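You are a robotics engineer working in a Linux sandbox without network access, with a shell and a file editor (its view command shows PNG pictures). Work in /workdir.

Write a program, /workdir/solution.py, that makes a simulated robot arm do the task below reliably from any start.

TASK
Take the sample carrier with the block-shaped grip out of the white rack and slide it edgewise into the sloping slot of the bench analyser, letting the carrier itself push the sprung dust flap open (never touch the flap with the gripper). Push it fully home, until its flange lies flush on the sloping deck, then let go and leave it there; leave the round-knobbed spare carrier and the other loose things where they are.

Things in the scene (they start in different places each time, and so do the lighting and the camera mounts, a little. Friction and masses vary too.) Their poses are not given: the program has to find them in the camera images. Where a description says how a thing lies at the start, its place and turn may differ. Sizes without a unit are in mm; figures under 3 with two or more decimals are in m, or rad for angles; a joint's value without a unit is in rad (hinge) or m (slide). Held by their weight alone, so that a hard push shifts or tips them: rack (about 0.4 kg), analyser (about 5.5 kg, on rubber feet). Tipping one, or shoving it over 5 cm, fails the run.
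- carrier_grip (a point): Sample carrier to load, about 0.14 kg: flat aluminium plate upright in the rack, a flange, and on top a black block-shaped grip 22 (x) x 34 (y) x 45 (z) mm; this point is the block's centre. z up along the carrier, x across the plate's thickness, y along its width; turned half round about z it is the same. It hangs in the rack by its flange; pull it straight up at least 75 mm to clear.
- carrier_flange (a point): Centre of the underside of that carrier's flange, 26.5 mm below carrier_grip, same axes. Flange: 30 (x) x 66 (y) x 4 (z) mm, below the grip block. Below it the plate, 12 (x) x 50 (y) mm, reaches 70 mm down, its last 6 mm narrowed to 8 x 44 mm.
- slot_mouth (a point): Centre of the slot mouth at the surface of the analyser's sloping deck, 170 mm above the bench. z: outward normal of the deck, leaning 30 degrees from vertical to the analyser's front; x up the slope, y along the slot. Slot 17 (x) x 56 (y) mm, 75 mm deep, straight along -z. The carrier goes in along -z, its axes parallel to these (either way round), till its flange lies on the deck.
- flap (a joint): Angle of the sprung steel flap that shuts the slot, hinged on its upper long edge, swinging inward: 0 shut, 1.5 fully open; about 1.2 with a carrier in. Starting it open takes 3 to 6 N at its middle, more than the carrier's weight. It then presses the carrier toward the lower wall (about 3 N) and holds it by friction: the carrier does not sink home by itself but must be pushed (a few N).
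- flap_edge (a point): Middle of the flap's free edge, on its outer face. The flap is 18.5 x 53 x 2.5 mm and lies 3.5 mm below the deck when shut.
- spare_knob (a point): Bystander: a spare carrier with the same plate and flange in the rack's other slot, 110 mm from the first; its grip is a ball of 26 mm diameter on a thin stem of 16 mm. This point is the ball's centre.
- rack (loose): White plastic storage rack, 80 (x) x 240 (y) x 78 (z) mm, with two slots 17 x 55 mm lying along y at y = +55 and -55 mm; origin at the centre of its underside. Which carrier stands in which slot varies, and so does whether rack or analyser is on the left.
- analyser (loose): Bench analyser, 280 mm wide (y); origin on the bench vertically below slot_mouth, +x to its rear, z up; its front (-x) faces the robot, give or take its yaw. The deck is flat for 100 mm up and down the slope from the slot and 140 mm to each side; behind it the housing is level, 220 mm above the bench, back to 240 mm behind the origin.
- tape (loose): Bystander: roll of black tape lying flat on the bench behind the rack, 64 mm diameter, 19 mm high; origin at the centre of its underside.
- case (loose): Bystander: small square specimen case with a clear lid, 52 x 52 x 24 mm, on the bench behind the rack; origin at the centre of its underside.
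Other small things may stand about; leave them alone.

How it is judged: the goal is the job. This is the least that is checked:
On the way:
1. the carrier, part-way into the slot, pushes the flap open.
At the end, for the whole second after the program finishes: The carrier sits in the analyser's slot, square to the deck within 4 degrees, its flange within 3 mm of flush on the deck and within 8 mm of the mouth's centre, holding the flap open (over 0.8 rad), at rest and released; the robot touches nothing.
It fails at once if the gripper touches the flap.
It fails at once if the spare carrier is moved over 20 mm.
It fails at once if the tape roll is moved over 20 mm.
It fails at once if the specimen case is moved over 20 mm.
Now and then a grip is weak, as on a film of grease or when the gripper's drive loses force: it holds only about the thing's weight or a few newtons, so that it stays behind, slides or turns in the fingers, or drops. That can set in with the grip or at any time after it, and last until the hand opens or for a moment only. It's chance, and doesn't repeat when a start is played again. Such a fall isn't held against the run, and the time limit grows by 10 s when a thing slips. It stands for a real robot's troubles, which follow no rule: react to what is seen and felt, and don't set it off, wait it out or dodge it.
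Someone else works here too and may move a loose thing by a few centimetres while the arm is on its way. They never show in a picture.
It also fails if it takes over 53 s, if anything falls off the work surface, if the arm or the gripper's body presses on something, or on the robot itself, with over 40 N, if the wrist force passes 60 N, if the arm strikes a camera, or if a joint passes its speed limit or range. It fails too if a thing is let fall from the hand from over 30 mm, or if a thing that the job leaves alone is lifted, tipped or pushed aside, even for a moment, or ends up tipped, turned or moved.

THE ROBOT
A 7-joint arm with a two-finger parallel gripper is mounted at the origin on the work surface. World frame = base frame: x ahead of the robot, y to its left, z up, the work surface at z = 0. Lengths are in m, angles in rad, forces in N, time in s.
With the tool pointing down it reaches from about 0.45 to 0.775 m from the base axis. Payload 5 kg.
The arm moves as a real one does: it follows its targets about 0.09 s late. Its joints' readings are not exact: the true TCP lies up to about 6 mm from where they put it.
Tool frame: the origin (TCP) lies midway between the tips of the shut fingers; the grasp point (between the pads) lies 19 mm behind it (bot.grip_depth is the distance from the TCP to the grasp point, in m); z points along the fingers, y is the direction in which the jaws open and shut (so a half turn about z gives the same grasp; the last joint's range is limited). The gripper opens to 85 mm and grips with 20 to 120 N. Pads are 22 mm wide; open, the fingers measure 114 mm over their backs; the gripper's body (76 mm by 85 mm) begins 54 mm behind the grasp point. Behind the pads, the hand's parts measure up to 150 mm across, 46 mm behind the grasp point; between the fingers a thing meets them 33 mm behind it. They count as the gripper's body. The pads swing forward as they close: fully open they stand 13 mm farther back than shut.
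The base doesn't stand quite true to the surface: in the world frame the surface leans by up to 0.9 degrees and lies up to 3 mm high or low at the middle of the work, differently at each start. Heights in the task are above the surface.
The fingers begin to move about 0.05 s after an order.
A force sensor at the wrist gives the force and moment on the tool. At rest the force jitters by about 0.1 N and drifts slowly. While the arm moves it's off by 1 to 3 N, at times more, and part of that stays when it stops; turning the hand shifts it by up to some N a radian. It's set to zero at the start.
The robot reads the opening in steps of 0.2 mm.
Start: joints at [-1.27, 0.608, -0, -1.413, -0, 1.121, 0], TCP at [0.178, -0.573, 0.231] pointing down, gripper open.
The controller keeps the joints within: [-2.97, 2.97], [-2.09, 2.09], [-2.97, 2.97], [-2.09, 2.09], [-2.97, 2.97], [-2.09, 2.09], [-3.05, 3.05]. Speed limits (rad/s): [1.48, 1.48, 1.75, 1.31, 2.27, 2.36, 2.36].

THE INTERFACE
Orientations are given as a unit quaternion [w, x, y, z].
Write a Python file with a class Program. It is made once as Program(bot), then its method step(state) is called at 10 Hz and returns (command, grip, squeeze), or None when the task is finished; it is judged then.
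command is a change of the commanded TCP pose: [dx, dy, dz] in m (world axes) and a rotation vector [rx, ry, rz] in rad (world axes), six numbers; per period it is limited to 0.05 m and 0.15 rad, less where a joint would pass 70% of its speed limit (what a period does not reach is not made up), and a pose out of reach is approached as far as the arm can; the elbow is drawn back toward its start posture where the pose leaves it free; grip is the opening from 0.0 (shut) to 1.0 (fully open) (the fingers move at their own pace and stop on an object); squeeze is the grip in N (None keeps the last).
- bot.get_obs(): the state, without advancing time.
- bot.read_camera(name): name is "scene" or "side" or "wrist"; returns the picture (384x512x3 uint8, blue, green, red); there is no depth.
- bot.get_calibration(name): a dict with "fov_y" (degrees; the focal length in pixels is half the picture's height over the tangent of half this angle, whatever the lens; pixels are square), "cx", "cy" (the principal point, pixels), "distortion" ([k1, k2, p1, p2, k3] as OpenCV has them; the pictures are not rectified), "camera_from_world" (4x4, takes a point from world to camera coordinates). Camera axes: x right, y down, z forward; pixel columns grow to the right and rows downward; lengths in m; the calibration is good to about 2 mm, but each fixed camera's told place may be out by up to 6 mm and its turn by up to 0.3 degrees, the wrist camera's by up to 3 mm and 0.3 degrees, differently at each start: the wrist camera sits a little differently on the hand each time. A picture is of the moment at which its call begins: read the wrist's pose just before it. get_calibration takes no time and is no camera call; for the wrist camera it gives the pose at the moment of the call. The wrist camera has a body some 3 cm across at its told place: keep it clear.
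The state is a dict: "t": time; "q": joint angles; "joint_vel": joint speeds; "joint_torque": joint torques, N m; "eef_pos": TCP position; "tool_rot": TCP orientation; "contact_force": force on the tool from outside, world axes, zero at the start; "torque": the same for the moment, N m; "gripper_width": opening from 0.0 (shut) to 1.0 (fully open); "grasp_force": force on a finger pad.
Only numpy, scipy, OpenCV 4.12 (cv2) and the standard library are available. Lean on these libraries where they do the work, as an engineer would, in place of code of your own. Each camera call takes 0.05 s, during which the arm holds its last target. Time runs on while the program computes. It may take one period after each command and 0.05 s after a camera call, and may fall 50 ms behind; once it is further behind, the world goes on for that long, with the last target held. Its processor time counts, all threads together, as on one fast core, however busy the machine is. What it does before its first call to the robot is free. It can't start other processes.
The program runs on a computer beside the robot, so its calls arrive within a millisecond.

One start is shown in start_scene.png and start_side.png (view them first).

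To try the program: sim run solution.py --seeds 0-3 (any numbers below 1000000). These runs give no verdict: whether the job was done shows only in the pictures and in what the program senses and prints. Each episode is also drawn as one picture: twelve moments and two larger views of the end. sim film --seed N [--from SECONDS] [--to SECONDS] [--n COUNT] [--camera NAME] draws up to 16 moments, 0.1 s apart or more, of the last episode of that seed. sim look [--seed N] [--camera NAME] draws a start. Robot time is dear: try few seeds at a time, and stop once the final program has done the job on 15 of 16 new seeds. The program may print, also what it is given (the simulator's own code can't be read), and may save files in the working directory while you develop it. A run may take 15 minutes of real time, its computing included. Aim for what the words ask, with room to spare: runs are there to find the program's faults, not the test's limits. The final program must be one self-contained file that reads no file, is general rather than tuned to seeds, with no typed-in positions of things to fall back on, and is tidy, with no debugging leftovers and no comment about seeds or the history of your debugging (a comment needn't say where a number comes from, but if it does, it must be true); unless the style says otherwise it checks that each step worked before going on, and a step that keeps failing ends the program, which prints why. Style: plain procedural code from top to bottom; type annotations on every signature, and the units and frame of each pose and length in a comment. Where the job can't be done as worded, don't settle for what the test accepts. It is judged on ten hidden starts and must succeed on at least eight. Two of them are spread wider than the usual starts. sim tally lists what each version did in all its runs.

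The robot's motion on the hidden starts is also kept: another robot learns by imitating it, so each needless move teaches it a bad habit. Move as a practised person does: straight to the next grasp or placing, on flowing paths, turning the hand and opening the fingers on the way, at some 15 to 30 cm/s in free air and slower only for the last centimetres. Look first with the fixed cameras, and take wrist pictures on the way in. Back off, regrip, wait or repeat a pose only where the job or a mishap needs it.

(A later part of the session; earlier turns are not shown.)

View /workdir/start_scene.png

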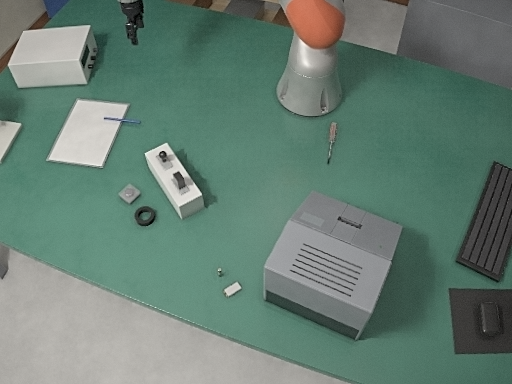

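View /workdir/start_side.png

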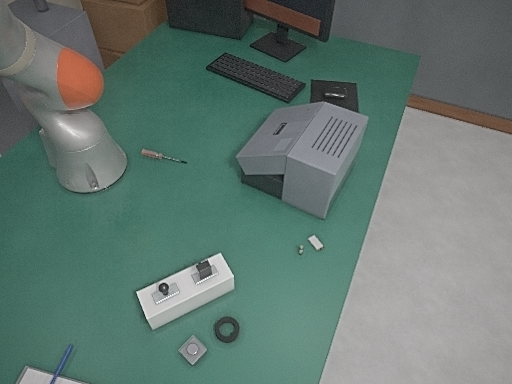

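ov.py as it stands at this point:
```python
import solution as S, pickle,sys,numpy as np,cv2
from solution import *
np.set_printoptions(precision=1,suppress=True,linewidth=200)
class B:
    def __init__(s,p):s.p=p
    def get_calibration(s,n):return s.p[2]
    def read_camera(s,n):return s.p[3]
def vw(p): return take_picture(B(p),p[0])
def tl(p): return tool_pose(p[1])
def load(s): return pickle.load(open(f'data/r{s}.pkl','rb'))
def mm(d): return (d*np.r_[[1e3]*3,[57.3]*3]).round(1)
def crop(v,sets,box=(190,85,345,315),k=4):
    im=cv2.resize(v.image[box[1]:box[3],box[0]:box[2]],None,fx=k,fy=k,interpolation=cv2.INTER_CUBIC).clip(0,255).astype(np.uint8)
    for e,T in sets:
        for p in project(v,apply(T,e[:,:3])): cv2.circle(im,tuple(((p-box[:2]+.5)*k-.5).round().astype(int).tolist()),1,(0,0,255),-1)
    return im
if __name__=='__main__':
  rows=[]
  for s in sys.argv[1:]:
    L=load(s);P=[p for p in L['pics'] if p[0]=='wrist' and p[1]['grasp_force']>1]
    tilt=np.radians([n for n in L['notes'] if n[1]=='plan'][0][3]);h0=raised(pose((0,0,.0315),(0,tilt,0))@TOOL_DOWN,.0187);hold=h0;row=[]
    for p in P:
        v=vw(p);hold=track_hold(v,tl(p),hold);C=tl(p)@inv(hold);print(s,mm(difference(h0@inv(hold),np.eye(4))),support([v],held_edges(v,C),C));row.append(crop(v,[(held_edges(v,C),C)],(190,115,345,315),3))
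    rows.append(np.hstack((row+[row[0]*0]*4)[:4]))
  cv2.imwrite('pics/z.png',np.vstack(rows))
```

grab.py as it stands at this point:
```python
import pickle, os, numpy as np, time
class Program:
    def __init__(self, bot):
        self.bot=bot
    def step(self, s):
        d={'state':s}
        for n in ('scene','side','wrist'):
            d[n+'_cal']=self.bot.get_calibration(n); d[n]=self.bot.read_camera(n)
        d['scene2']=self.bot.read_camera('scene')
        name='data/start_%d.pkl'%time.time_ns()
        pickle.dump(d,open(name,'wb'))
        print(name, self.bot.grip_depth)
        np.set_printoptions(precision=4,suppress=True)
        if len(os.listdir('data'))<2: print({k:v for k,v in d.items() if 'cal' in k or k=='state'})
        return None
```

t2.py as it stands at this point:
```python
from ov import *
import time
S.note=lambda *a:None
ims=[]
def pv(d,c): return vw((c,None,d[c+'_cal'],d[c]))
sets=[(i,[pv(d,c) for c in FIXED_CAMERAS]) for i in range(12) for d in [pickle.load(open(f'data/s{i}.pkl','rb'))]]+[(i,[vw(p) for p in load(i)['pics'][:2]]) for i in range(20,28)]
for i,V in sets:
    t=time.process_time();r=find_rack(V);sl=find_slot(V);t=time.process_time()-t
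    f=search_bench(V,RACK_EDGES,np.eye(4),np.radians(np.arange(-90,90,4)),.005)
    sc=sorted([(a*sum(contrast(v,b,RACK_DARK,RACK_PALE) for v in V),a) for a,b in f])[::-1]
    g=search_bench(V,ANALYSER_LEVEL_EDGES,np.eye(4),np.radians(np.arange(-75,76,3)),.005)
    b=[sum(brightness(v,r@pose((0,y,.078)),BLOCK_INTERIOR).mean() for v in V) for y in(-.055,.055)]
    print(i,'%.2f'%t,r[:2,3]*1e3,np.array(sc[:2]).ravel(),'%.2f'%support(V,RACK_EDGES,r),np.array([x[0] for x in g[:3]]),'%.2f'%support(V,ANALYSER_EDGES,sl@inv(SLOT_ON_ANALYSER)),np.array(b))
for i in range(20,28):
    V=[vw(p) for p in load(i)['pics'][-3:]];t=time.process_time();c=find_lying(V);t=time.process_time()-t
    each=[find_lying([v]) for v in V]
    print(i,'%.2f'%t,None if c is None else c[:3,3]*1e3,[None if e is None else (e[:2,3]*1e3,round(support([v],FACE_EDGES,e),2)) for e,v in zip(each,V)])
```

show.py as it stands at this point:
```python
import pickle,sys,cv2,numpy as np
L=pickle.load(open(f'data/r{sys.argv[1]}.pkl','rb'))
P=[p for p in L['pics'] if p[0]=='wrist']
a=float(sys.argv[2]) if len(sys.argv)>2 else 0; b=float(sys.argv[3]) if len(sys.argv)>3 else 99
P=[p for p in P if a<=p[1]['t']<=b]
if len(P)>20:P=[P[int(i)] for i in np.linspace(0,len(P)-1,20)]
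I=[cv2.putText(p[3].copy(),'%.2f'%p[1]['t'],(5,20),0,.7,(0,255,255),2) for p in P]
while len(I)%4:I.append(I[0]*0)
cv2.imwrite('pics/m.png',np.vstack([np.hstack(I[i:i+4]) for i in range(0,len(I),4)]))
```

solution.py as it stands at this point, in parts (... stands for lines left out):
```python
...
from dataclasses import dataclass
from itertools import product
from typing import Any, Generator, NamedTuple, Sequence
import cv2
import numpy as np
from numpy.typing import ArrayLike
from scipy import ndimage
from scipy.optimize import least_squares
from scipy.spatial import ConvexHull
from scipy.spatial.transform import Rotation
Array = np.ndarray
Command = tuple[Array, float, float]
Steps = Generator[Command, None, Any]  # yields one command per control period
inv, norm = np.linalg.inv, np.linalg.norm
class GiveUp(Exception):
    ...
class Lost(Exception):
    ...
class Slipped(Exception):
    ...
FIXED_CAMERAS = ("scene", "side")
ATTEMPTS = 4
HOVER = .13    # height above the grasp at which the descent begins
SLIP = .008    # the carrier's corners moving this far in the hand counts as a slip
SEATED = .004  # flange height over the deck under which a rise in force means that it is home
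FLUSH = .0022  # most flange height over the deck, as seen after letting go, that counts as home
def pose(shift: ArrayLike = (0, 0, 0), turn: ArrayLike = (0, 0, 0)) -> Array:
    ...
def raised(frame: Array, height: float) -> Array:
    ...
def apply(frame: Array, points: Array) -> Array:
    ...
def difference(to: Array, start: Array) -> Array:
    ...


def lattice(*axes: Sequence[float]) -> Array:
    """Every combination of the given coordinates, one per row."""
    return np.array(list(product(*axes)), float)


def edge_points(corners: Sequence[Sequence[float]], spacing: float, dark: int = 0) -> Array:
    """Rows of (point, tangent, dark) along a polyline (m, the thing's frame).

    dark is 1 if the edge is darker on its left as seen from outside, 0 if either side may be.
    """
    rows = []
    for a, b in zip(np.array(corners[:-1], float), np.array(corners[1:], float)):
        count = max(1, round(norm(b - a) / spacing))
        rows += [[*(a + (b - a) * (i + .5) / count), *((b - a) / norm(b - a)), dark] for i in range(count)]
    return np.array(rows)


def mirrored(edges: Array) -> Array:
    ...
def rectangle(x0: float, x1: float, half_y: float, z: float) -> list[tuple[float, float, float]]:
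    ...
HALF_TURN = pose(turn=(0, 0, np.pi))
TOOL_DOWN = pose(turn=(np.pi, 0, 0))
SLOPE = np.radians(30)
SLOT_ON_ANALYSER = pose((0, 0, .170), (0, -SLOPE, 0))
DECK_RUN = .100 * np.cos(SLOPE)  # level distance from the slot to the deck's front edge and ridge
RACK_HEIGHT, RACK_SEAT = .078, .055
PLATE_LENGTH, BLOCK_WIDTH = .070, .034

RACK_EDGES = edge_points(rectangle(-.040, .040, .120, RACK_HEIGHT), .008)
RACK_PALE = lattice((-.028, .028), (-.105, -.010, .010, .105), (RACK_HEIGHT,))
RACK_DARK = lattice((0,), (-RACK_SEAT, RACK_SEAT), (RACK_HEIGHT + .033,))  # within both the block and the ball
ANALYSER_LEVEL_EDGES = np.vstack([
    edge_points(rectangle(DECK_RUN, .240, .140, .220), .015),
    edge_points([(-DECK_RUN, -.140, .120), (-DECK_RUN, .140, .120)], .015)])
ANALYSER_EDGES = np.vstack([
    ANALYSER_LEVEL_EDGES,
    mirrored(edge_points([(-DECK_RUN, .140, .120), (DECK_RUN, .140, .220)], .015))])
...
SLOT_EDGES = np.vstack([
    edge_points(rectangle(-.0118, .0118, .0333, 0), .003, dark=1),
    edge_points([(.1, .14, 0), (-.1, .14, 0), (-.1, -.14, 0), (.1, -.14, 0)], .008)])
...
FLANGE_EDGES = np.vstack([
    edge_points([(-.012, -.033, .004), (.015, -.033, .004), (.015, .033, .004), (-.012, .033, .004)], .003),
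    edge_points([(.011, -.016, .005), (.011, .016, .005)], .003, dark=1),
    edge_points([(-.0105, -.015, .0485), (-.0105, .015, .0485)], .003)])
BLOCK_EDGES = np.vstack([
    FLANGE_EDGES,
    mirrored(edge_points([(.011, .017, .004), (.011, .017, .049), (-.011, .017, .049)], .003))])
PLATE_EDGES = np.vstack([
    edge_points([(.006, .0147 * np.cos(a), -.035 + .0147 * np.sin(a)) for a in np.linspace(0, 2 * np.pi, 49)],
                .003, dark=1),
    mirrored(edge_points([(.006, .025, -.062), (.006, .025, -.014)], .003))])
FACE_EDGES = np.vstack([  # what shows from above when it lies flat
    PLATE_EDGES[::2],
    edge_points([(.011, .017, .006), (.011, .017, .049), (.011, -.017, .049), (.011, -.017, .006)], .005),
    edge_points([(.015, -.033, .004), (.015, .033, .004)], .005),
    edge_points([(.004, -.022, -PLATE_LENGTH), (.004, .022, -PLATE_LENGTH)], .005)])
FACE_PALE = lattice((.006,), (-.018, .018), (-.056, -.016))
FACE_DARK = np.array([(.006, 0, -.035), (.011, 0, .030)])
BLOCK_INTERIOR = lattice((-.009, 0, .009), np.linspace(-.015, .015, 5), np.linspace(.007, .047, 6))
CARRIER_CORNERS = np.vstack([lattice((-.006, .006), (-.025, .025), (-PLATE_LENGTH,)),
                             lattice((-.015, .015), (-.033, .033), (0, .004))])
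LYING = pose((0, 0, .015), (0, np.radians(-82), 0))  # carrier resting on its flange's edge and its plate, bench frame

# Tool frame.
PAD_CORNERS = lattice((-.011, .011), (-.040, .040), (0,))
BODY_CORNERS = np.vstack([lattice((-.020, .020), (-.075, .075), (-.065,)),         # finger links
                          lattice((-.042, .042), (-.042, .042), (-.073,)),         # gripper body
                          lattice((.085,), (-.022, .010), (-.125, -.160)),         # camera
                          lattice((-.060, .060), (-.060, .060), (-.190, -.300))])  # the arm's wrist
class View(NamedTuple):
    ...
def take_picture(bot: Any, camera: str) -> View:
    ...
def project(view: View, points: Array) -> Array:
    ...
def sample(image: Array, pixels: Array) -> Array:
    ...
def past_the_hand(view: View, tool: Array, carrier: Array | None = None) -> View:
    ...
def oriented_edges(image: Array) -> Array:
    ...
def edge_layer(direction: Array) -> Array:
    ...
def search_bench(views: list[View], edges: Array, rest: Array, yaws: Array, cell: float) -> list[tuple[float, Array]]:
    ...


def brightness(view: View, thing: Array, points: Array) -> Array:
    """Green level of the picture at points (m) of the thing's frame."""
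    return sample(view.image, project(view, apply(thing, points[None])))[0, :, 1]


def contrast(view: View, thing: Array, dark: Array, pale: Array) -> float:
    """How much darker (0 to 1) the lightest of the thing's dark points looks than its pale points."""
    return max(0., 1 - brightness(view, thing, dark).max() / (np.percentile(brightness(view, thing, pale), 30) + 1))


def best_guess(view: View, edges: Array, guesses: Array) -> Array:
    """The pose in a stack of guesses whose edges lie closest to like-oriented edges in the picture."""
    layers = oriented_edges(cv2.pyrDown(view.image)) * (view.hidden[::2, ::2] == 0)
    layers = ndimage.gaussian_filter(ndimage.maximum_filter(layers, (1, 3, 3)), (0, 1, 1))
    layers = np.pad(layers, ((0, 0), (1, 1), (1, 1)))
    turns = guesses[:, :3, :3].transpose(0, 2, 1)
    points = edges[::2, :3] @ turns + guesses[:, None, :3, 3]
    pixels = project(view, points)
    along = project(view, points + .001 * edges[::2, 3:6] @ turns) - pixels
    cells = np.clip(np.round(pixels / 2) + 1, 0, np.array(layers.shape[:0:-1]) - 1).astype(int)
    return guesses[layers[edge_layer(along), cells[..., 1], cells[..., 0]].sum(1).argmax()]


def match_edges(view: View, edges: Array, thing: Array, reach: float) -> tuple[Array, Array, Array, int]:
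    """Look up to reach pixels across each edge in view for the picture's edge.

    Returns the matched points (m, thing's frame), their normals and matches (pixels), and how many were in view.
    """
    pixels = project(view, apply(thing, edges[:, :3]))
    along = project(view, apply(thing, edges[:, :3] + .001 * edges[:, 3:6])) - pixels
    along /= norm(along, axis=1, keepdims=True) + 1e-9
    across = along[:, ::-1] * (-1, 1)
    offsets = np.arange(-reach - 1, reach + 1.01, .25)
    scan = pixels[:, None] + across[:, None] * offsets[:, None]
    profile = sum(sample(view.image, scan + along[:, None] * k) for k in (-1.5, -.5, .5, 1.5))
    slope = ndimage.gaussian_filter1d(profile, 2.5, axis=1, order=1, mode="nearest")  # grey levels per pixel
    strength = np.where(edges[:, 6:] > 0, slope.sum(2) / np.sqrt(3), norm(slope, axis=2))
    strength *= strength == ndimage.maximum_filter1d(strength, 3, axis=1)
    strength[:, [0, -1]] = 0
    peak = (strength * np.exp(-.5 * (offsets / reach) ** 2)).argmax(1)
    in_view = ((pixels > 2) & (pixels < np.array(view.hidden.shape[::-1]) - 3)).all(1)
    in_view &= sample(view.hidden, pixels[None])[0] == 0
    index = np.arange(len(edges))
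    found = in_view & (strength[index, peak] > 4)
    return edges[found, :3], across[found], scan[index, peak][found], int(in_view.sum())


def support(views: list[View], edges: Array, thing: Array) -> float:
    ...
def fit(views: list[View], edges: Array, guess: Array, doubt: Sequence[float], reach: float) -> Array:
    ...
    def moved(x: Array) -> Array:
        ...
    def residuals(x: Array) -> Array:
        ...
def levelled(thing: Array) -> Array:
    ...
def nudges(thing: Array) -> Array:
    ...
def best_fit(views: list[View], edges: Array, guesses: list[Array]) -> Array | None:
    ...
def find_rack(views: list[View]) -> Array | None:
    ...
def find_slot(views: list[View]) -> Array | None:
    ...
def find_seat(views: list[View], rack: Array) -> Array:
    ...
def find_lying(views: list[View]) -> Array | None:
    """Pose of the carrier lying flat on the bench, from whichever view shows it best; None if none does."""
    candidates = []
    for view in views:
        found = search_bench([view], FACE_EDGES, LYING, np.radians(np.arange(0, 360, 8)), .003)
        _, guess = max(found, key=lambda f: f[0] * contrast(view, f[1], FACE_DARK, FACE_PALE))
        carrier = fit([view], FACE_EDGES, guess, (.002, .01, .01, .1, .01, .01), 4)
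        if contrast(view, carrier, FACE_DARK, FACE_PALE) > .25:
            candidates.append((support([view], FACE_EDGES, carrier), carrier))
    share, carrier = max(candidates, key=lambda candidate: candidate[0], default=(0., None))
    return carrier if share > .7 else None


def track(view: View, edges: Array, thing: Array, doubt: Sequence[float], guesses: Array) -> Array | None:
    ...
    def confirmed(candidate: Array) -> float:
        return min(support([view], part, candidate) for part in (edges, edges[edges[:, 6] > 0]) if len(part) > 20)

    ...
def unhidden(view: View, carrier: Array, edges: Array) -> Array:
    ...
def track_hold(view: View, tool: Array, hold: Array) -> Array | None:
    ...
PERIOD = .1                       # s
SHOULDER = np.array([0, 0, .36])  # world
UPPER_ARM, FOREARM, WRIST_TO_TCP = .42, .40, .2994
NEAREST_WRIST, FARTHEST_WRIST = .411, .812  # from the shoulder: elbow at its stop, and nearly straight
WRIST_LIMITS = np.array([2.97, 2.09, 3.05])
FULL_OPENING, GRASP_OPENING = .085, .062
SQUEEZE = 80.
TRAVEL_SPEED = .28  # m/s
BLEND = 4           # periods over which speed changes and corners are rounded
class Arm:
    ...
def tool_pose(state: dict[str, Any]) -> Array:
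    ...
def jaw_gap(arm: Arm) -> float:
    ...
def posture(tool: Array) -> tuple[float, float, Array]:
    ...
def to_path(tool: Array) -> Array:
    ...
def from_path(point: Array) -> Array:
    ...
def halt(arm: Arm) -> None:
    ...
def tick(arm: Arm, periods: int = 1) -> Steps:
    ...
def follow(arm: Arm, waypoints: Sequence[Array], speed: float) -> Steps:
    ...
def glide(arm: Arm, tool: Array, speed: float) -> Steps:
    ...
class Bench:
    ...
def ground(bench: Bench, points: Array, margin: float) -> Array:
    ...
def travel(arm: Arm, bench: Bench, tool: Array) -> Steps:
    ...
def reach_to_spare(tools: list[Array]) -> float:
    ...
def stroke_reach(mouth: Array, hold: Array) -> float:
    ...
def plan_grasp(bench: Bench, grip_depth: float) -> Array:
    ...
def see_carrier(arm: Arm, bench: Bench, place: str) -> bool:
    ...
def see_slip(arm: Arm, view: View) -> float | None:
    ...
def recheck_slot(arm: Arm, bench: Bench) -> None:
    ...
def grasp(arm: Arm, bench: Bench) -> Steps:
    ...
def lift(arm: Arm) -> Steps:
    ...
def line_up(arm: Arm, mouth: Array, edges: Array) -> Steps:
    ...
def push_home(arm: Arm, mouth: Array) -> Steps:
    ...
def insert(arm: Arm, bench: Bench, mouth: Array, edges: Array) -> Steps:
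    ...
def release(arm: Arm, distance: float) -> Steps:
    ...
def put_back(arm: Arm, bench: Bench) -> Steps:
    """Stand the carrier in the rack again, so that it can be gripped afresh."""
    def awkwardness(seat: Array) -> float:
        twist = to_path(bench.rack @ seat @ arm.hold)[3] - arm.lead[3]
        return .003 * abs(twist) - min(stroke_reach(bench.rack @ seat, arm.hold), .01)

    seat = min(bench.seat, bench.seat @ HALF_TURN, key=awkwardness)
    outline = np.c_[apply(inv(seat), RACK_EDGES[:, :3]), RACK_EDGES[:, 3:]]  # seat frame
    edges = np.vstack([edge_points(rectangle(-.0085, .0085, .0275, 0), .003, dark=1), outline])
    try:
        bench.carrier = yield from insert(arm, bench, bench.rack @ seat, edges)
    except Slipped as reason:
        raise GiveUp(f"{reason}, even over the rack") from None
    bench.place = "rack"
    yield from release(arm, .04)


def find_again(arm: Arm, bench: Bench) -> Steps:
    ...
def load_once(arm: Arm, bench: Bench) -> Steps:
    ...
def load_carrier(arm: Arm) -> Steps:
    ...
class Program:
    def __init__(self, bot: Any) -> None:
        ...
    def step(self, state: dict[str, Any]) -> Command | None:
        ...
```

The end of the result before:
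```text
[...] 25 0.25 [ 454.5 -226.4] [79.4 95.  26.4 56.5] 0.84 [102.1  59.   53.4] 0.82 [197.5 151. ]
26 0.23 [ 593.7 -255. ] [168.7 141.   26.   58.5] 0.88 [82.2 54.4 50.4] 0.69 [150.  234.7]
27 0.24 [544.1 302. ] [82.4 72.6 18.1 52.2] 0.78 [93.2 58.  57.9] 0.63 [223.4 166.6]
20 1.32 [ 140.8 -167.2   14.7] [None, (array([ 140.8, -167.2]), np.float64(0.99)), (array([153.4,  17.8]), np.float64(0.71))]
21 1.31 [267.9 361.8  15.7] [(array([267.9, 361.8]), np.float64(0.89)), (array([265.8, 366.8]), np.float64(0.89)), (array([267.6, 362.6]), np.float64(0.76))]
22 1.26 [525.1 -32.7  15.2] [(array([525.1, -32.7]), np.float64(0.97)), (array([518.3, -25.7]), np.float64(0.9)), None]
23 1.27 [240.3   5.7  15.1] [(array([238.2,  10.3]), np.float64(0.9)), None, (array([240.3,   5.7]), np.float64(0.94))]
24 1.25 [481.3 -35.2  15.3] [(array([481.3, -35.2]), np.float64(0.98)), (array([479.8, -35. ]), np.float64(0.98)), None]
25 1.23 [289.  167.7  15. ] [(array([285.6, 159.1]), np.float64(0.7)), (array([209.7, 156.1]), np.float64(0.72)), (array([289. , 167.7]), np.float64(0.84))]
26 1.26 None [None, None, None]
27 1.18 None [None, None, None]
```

```bash
cd /workdir; cat > t3.py <<'E'
from ov import *
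rows=[]
for i in (23,25,27,0):
    V=[vw(p) for p in load(i)['pics'][:2]]
    f=search_bench(V,RACK_EDGES,np.eye(4),np.radians(np.arange(-90,90,4)),.005)
    f=[x for x in f if np.hypot(*x[1][:2,3])<.72];r=f[0][1];print(i,[(round(float(a)),b[:2,3]*1e3,round(np.degrees(np.arctan2(b[1,0],b[0,0])))) for a,b in f[:3]],[contrast(v,r,RACK_DARK,RACK_PALE) for v in V],[support([v],RACK_EDGES,r) for v in V])
    row=[]
    for v in V:
        c=project(v,r[:3,3]+(0,0,.07)).astype(int);row.append(crop(v,[(RACK_EDGES,r),(RACK_DARK,r),(RACK_PALE,r)],(c[0]-70,c[1]-50,c[0]+70,c[1]+50),4))
    rows.append(np.hstack(row))
cv2.imwrite('pics/z.png',np.vstack(rows))
E
python3 t3.py
```

View /workdir/pics/z.png

```text
23 [(130, array([ 580., -140.]), 10), (62, array([240., 625.]), 82), (61, array([630., 275.]), -14)] [np.float32(0.09302175), np.float32(0.09781355)] [np.float64(0.8625), np.float64(0.9125)]
25 [(95, array([ 455., -225.]), -6), (67, array([ 460., -175.]), -6), (62, array([515., 235.]), -6)] [np.float32(0.58751965), np.float32(0.24893522)] [np.float64(0.5625), np.float64(0.9)]
27 [(73, array([540., 300.]), -26), (72, array([580., 285.]), -22), (69, array([ 595., -250.]), -6)] [np.float32(0.6196248), np.float32(0.51549685)] [np.float64(0.4375), np.float64(0.825)]
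0 [(122, array([ 605., -150.]), 22), (77, array([650., 265.]), -18), (76, array([625., 180.]), -18)] [np.float32(0.6474194), np.float32(0.29559374)] [np.float64(0.3875), np.float64(0.4375)]
```

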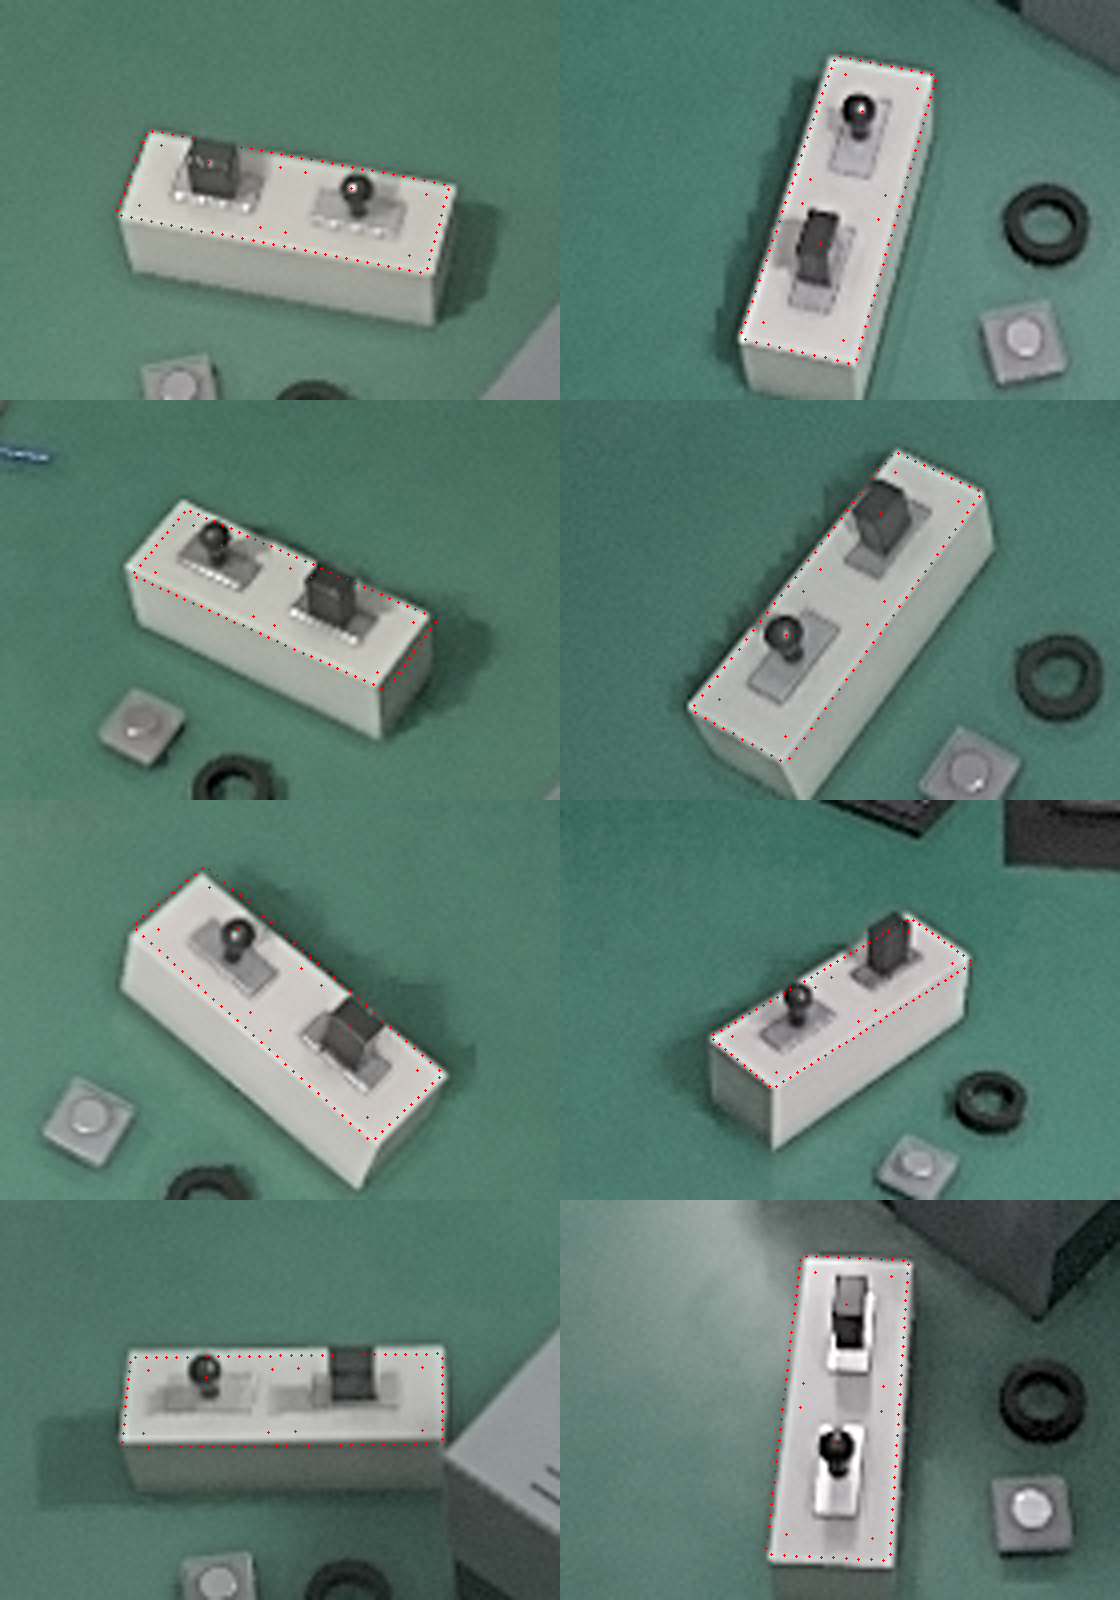

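```bash
cd /workdir; cat > ed.py <<'E'
s=open('solution.py').read()
def rep(a,b,n=1):
    global s
    assert s.count(a)==n,(a,s.count(a))
    s=s.replace(a,b)
def between(a,b,new):
    global s
    i=s.index(a);j=s.index(b,i) if b else len(s)
    s=s[:i]+new+s[j:]
def save(): open('solution.py','w').write(s)
E
python3 - <<'E'
from ed import *
between("def edge_points","    rows = []",'''def edge_points(corners: Sequence[Sequence[float]], spacing: float, kind: int = PLAIN) -> Array:
    """Rows of (point, tangent, kind) along a polyline (m, the thing's frame)."""
''')
rep("norm(b - a)), dark]","norm(b - a)), kind]")
rep("dark=1","DARK",5)
rep("def pose(","""# Kinds of edge: of any shading; darker on its left; or the foot of a wall, seen only from its right.
PLAIN, DARK, FOOT = range(3)


def pose(""")
rep("RACK_EDGES = edge_points(rectangle(-.040, .040, .120, RACK_HEIGHT), .008)","""RACK_EDGES = np.vstack([edge_points(rectangle(-.040, .040, .120, RACK_HEIGHT), .008),
                        edge_points(rectangle(-.040, .040, .120, 0), .016, FOOT)])""")
rep("RACK_DARK = lattice((0,), (-RACK_SEAT, RACK_SEAT), (RACK_HEIGHT + .033,))  # within both the block and the ball","""SPOT = lattice(*[(-.006, 0, .006)] * 3)
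RACK_DARK = [SPOT + (0, y, RACK_HEIGHT + .033) for y in (-RACK_SEAT, RACK_SEAT)]  # within block and ball alike""")
rep("FACE_DARK = np.array([(.006, 0, -.035), (.011, 0, .030)])","FACE_DARK = [SPOT + (.006, 0, -.035), SPOT + (.005, 0, .030)]  # disc and block")
between("def contrast","def best_guess",'''def contrast(view: View, thing: Array, dark: list[Array], pale: Array) -> float:
    """How much darker (0 to 1) the lightest of the thing's dark spots looks than its pale points."""
    lightest = max(np.percentile(brightness(view, thing, spot), 30) for spot in dark)
    return max(0., 1 - lightest / (np.percentile(brightness(view, thing, pale), 30) + 1))


''')
rep("edges[:, 6:] > 0, slope","edges[:, 6:] == DARK, slope")
rep("edges[edges[:, 6] > 0]","edges[edges[:, 6] == DARK]")
rep("    index = np.arange(len(edges))\n","""    to_camera = inv(view.from_world @ thing)[:3, 3] - edges[:, :3]
    in_view &= (edges[:, 6] != FOOT) | (np.cross(edges[:, 3:6], to_camera)[:, 2] < 0)
    index = np.arange(len(edges))
""")
rep("share > .7 else","share > .8 else")
rep("""    outline = np.c_[apply(inv(seat), RACK_EDGES[:, :3]), RACK_EDGES[:, 3:]]  # seat frame
""","""    outline = RACK_EDGES.copy()  # seat frame
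    outline[:, :3] += inv(seat)[:3, 3]
""")
save()
E
sed -i "s/d\['scene2'\].*//; s/if len(os.listdir.*//; s/print(name,.*/print('LOG',name)/" grab.py
sim run grab.py --seeds 100-129 > out.txt;awk '/^seed/{s=$2; sub(":","",s)} /LOG data/{system("mv " $2 " data/s" s ".pkl")}' out.txt
cat > t2.py <<'E'
from ov import *
import time
S.note=lambda *a:None
ims=[]
def pv(d,c): return vw((c,None,d[c+'_cal'],d[c]))
sets=[(i,[pv(d,c) for c in FIXED_CAMERAS]) for i in [*range(12),*range(100,130)] for d in [pickle.load(open(f'data/s{i}.pkl','rb'))]]+[(i,[vw(p) for p in load(i)['pics'][:2]]) for i in range(20,28)]
for i,V in sets:
    t=time.process_time();r=find_rack(V);sl=find_slot(V);t=time.process_time()-t
    f=search_bench(V,RACK_EDGES,np.eye(4),np.radians(np.arange(-90,90,4)),.005)
    sc=sorted([(a*sum(contrast(v,b,RACK_DARK,RACK_PALE) for v in V),a) for a,b in f])[::-1]
    g=search_bench(V,ANALYSER_LEVEL_EDGES,np.eye(4),np.radians(np.arange(-75,76,3)),.005)
    b=[sum(brightness(v,r@pose((0,y,.078)),BLOCK_INTERIOR).mean() for v in V) for y in(-.055,.055)]
    seat=find_seat(V,r);be=Bench(r,seat,sl,r@seat,'rack');N=[];S.note=lambda *a:N.append(a)
    try:plan_grasp(be,.0187)
    except GiveUp:pass
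    print(i,'%.2f'%t,np.array(sc[:2]).ravel().round(),'%.2f'%support(V,RACK_EDGES,r),np.array([x[0] for x in g[:2]]).round(),'%.2f'%support(V,ANALYSER_EDGES,sl@inv(SLOT_ON_ANALYSER)),'%.2f'%(min(b)/max(b)),'r %.2f %.2f'%(np.hypot(*be.carrier[:2,3]),np.hypot(*sl[:2,3])),'room %.3f tilt %.0f twist %.2f'%N[0][1:4])
    ims.append(crop(V[0],[(BLOCK_EDGES[::3],be.carrier),(SLOT_EDGES,sl)],(70,70,440,340),1))
cv2.imwrite('pics/m.png',np.vstack([np.hstack(ims[k:k+5]) for k in range(12,42,5)]))
for i in range(20,28):
    V=[vw(p) for p in load(i)['pics'][-3:]];c=find_lying(V);print(i,None if c is None else c[:3,3]*1e3)
E
OMP_NUM_THREADS=1 python3 t2.py
```

View /workdir/pics/m.png

```text
0 0.26 [115. 122.  21.  77.] 0.54 [79. 62.] 0.74 0.77 r 0.60 0.54 room 0.038 tilt 22 twist 0.55
1 0.24 [147. 129.  46.  74.] 0.98 [97. 55.] 0.73 0.65 r 0.57 0.47 room 0.038 tilt 26 twist -0.37
2 0.25 [112. 111.  28.  67.] 0.78 [94. 54.] 0.70 0.75 r 0.53 0.68 room 0.038 tilt 26 twist -0.14
3 0.24 [135. 120.  16.  60.] 0.87 [95. 68.] 0.81 0.71 r 0.52 0.45 room 0.037 tilt 32 twist -0.77
4 0.23 [141. 127.  12.  65.] 0.90 [102.  62.] 0.93 0.76 r 0.59 0.70 room 0.038 tilt 26 twist 0.27
5 0.24 [123. 124.  29.  72.] 0.89 [97. 67.] 0.84 0.71 r 0.71 0.44 room 0.038 tilt 34 twist 2.59
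6 0.24 [154. 125.  20.  66.] 0.92 [106.  55.] 0.98 0.56 r 0.56 0.55 room 0.038 tilt 26 twist 0.38
7 0.24 [133. 122.  15.  56.] 0.97 [105.  60.] 0.94 0.74 r 0.65 0.55 room 0.038 tilt 20 twist -0.25
8 0.26 [103. 121.   7.  54.] 0.64 [78. 47.] 0.75 0.79 r 0.62 0.51 room 0.037 tilt 24 twist 0.28
9 0.22 [124. 139.  17.  59.] 0.97 [85. 63.] 0.78 0.79 r 0.69 0.56 room 0.026 tilt 16 twist -0.05
10 0.25 [119. 114.  21.  64.] 0.65 [79. 53.] 0.65 0.69 r 0.55 0.61 room 0.038 tilt 26 twist 0.40
11 0.25 [137. 135.  28.  83.] 1.00 [107.  67.] 0.84 0.70 r 0.66 0.48 room 0.029 tilt 22 twist 0.13
100 0.24 [137. 131.  23.  43.] 0.91 [105.  79.] 0.87 0.72 r 0.59 0.51 room 0.038 tilt 26 twist 0.67
101 0.25 [155. 128.  24.  64.] 0.96 [106.  71.] 0.74 0.77 r 0.67 0.53 room 0.038 tilt 18 twist -0.08
102 0.25 [131. 118.  17.  68.] 0.87 [81. 50.] 0.51 0.78 r 0.62 0.46 room 0.032 tilt 28 twist 0.52
103 0.26 [89. 79. 20. 49.] 0.53 [81. 57.] 0.65 0.64 r 0.45 0.60 room 0.038 tilt 26 twist -0.23
104 0.26 [173. 123.  11.  56.] 0.59 [81. 58.] 0.69 0.46 r 0.57 0.68 room 0.038 tilt 26 twist 0.53
105 0.24 [123. 109.  31.  62.] 0.62 [95. 64.] 0.67 0.74 r 0.55 0.67 room 0.038 tilt 26 twist 0.40
106 0.26 [ 87. 119.  31.  60.] 0.63 [96. 69.] 0.68 0.82 r 0.67 0.60 room 0.038 tilt 20 twist -0.51
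107 0.26 [157. 131.  31.  58.] 0.72 [87. 58.] 0.62 0.76 r 0.51 0.57 room 0.038 tilt 24 twist 0.33
108 0.24 [96. 88. 30. 80.] 0.64 [77. 51.] 0.61 0.80 r 0.56 0.57 room 0.038 tilt 26 twist 0.92
109 0.26 [147. 132.  15.  62.] 0.99 [108.  75.] 0.91 0.63 r 0.71 0.51 room 0.019 tilt 16 twist -0.62
110 0.25 [ 83. 126.  31.  95.] 0.89 [92. 75.] 0.62 0.74 r 0.54 0.50 room 0.038 tilt 26 twist -0.01
111 0.26 [165. 119.  26.  53.] 0.64 [102.  55.] 0.77 0.72 r 0.61 0.52 room 0.038 tilt 26 twist 1.11
112 0.23 [ 66. 104.  50.  56.] 0.98 [104.  61.] 0.81 0.75 r 0.53 0.58 room 0.038 tilt 26 twist 0.28
113 0.23 [169. 124.  12.  45.] 0.93 [104.  52.] 0.89 0.51 r 0.56 0.51 room 0.038 tilt 26 twist 0.38
114 0.19 [108. 109.  13.  69.] 0.91 [94. 64.] 0.85 0.78 r 0.55 0.47 room 0.038 tilt 28 twist 0.24
115 0.21 [ 99. 106.  14.  64.] 0.93 [100.  71.] 0.72 0.73 r 0.53 0.60 room 0.038 tilt 26 twist -0.56
116 0.21 [149. 133.  21.  64.] 0.79 [94. 55.] 0.89 0.76 r 0.69 0.55 room 0.038 tilt 16 twist 0.62
117 0.22 [99. 87. 39. 58.] 0.66 [72. 54.] 0.71 0.81 r 0.45 0.53 room 0.038 tilt 26 twist 0.12
118 0.21 [111.  96.  11.  49.] 0.66 [88. 61.] 0.65 0.64 r 0.57 0.65 room 0.038 tilt 26 twist -0.14
119 0.24 [114. 132.  17.  67.] 0.93 [92. 61.] 0.62 0.79 r 0.68 0.58 room 0.036 tilt 18 twist -0.16
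120 0.27 [117. 132.  24.  56.] 0.93 [83. 51.] 0.61 0.78 r 0.65 0.48 room 0.025 tilt 24 twist 0.01
121 0.25 [105.  90.  17.  56.] 0.53 [94. 52.] 0.70 0.75 r 0.53 0.56 room 0.038 tilt 26 twist 0.47
122 0.25 [160. 124.  29.  73.] 0.85 [91. 55.] 0.69 0.73 r 0.51 0.61 room 0.038 tilt 26 twist 0.48
123 0.25 [157. 124.  17.  64.] 0.74 [91. 57.] 0.70 0.72 r 0.70 0.65 room 0.019 tilt 16 twist -0.01
124 0.24 [146. 132.  24.  95.] 0.84 [76. 55.] 0.64 0.73 r 0.68 0.68 room 0.036 tilt 20 twist -0.52
125 0.25 [123. 118.  13.  63.] 0.98 [88. 54.] 0.92 0.67 r 0.67 0.70 room 0.038 tilt 26 twist 1.01
126 0.26 [105. 118.   8.  56.] 0.66 [92. 51.] 0.61 0.85 r 0.61 0.51 room 0.038 tilt 26 twist 0.95
127 0.24 [123. 111.  12.  56.] 0.83 [90. 54.] 0.71 0.80 r 0.58 0.48 room 0.038 tilt 28 twist 0.48
128 0.26 [111. 105.  22.  55.] 0.57 [88. 59.] 0.71 0.68 r 0.58 0.65 room 0.038 tilt 26 twist 0.37
129 0.25 [126. 117.  20.  41.] 0.68 [95. 64.] 0.72 0.72 r 0.53 0.58 room 0.038 tilt 26 twist -0.41
20 0.25 [156. 132.  23.  73.] 1.00 [105.  71.] 0.88 0.65 r 0.68 0.58 room 0.037 tilt 18 twist -0.40
21 0.24 [ 97. 126.  14.  56.] 1.00 [100.  64.] 0.82 0.72 r 0.58 0.57 room 0.038 tilt 26 twist 0.18
22 0.23 [135. 126.   9.  58.] 0.99 [91. 68.] 0.85 0.75 r 0.65 0.57 room 0.038 tilt 20 twist 0.07
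23 0.24 [ 27.  60.  25. 130.] 0.64 [95. 55.] 0.84 0.99 r 0.85 0.63 room 0.038 tilt 26 twist -2.80
24 0.25 [167. 137.  16.  61.] 0.89 [83. 66.] 0.70 0.68 r 0.58 0.62 room 0.038 tilt 26 twist -0.36
25 0.25 [79. 95. 26. 57.] 0.84 [102.  59.] 0.82 0.76 r 0.49 0.63 room 0.038 tilt 26 twist 0.24
26 0.25 [169. 141.  26.  59.] 0.88 [82. 54.] 0.69 0.64 r 0.65 0.54 room 0.037 tilt 20 twist 0.16
27 0.26 [82. 73. 18. 52.] 0.78 [93. 58.] 0.63 0.75 r 0.67 0.70 room 0.038 tilt 26 twist -0.99
20 [ 140.8 -167.2   14.7]
21 [267.9 361.8  15.7]
22 [525.1 -32.7  15.2]
23 [240.3   5.7  15.1]
24 [481.3 -35.2  15.3]
25 [289.  167.7  15. ]
26 None
27 None
Traceback (most recent call last):
  File "<stdin>", line 6, in <module>
  File "/workdir/ed.py", line 4, in rep
    assert s.count(a)==n,(a,s.count(a))
           ^^^^^^^^^^^^^
AssertionError: ('dark=1', 4)
```

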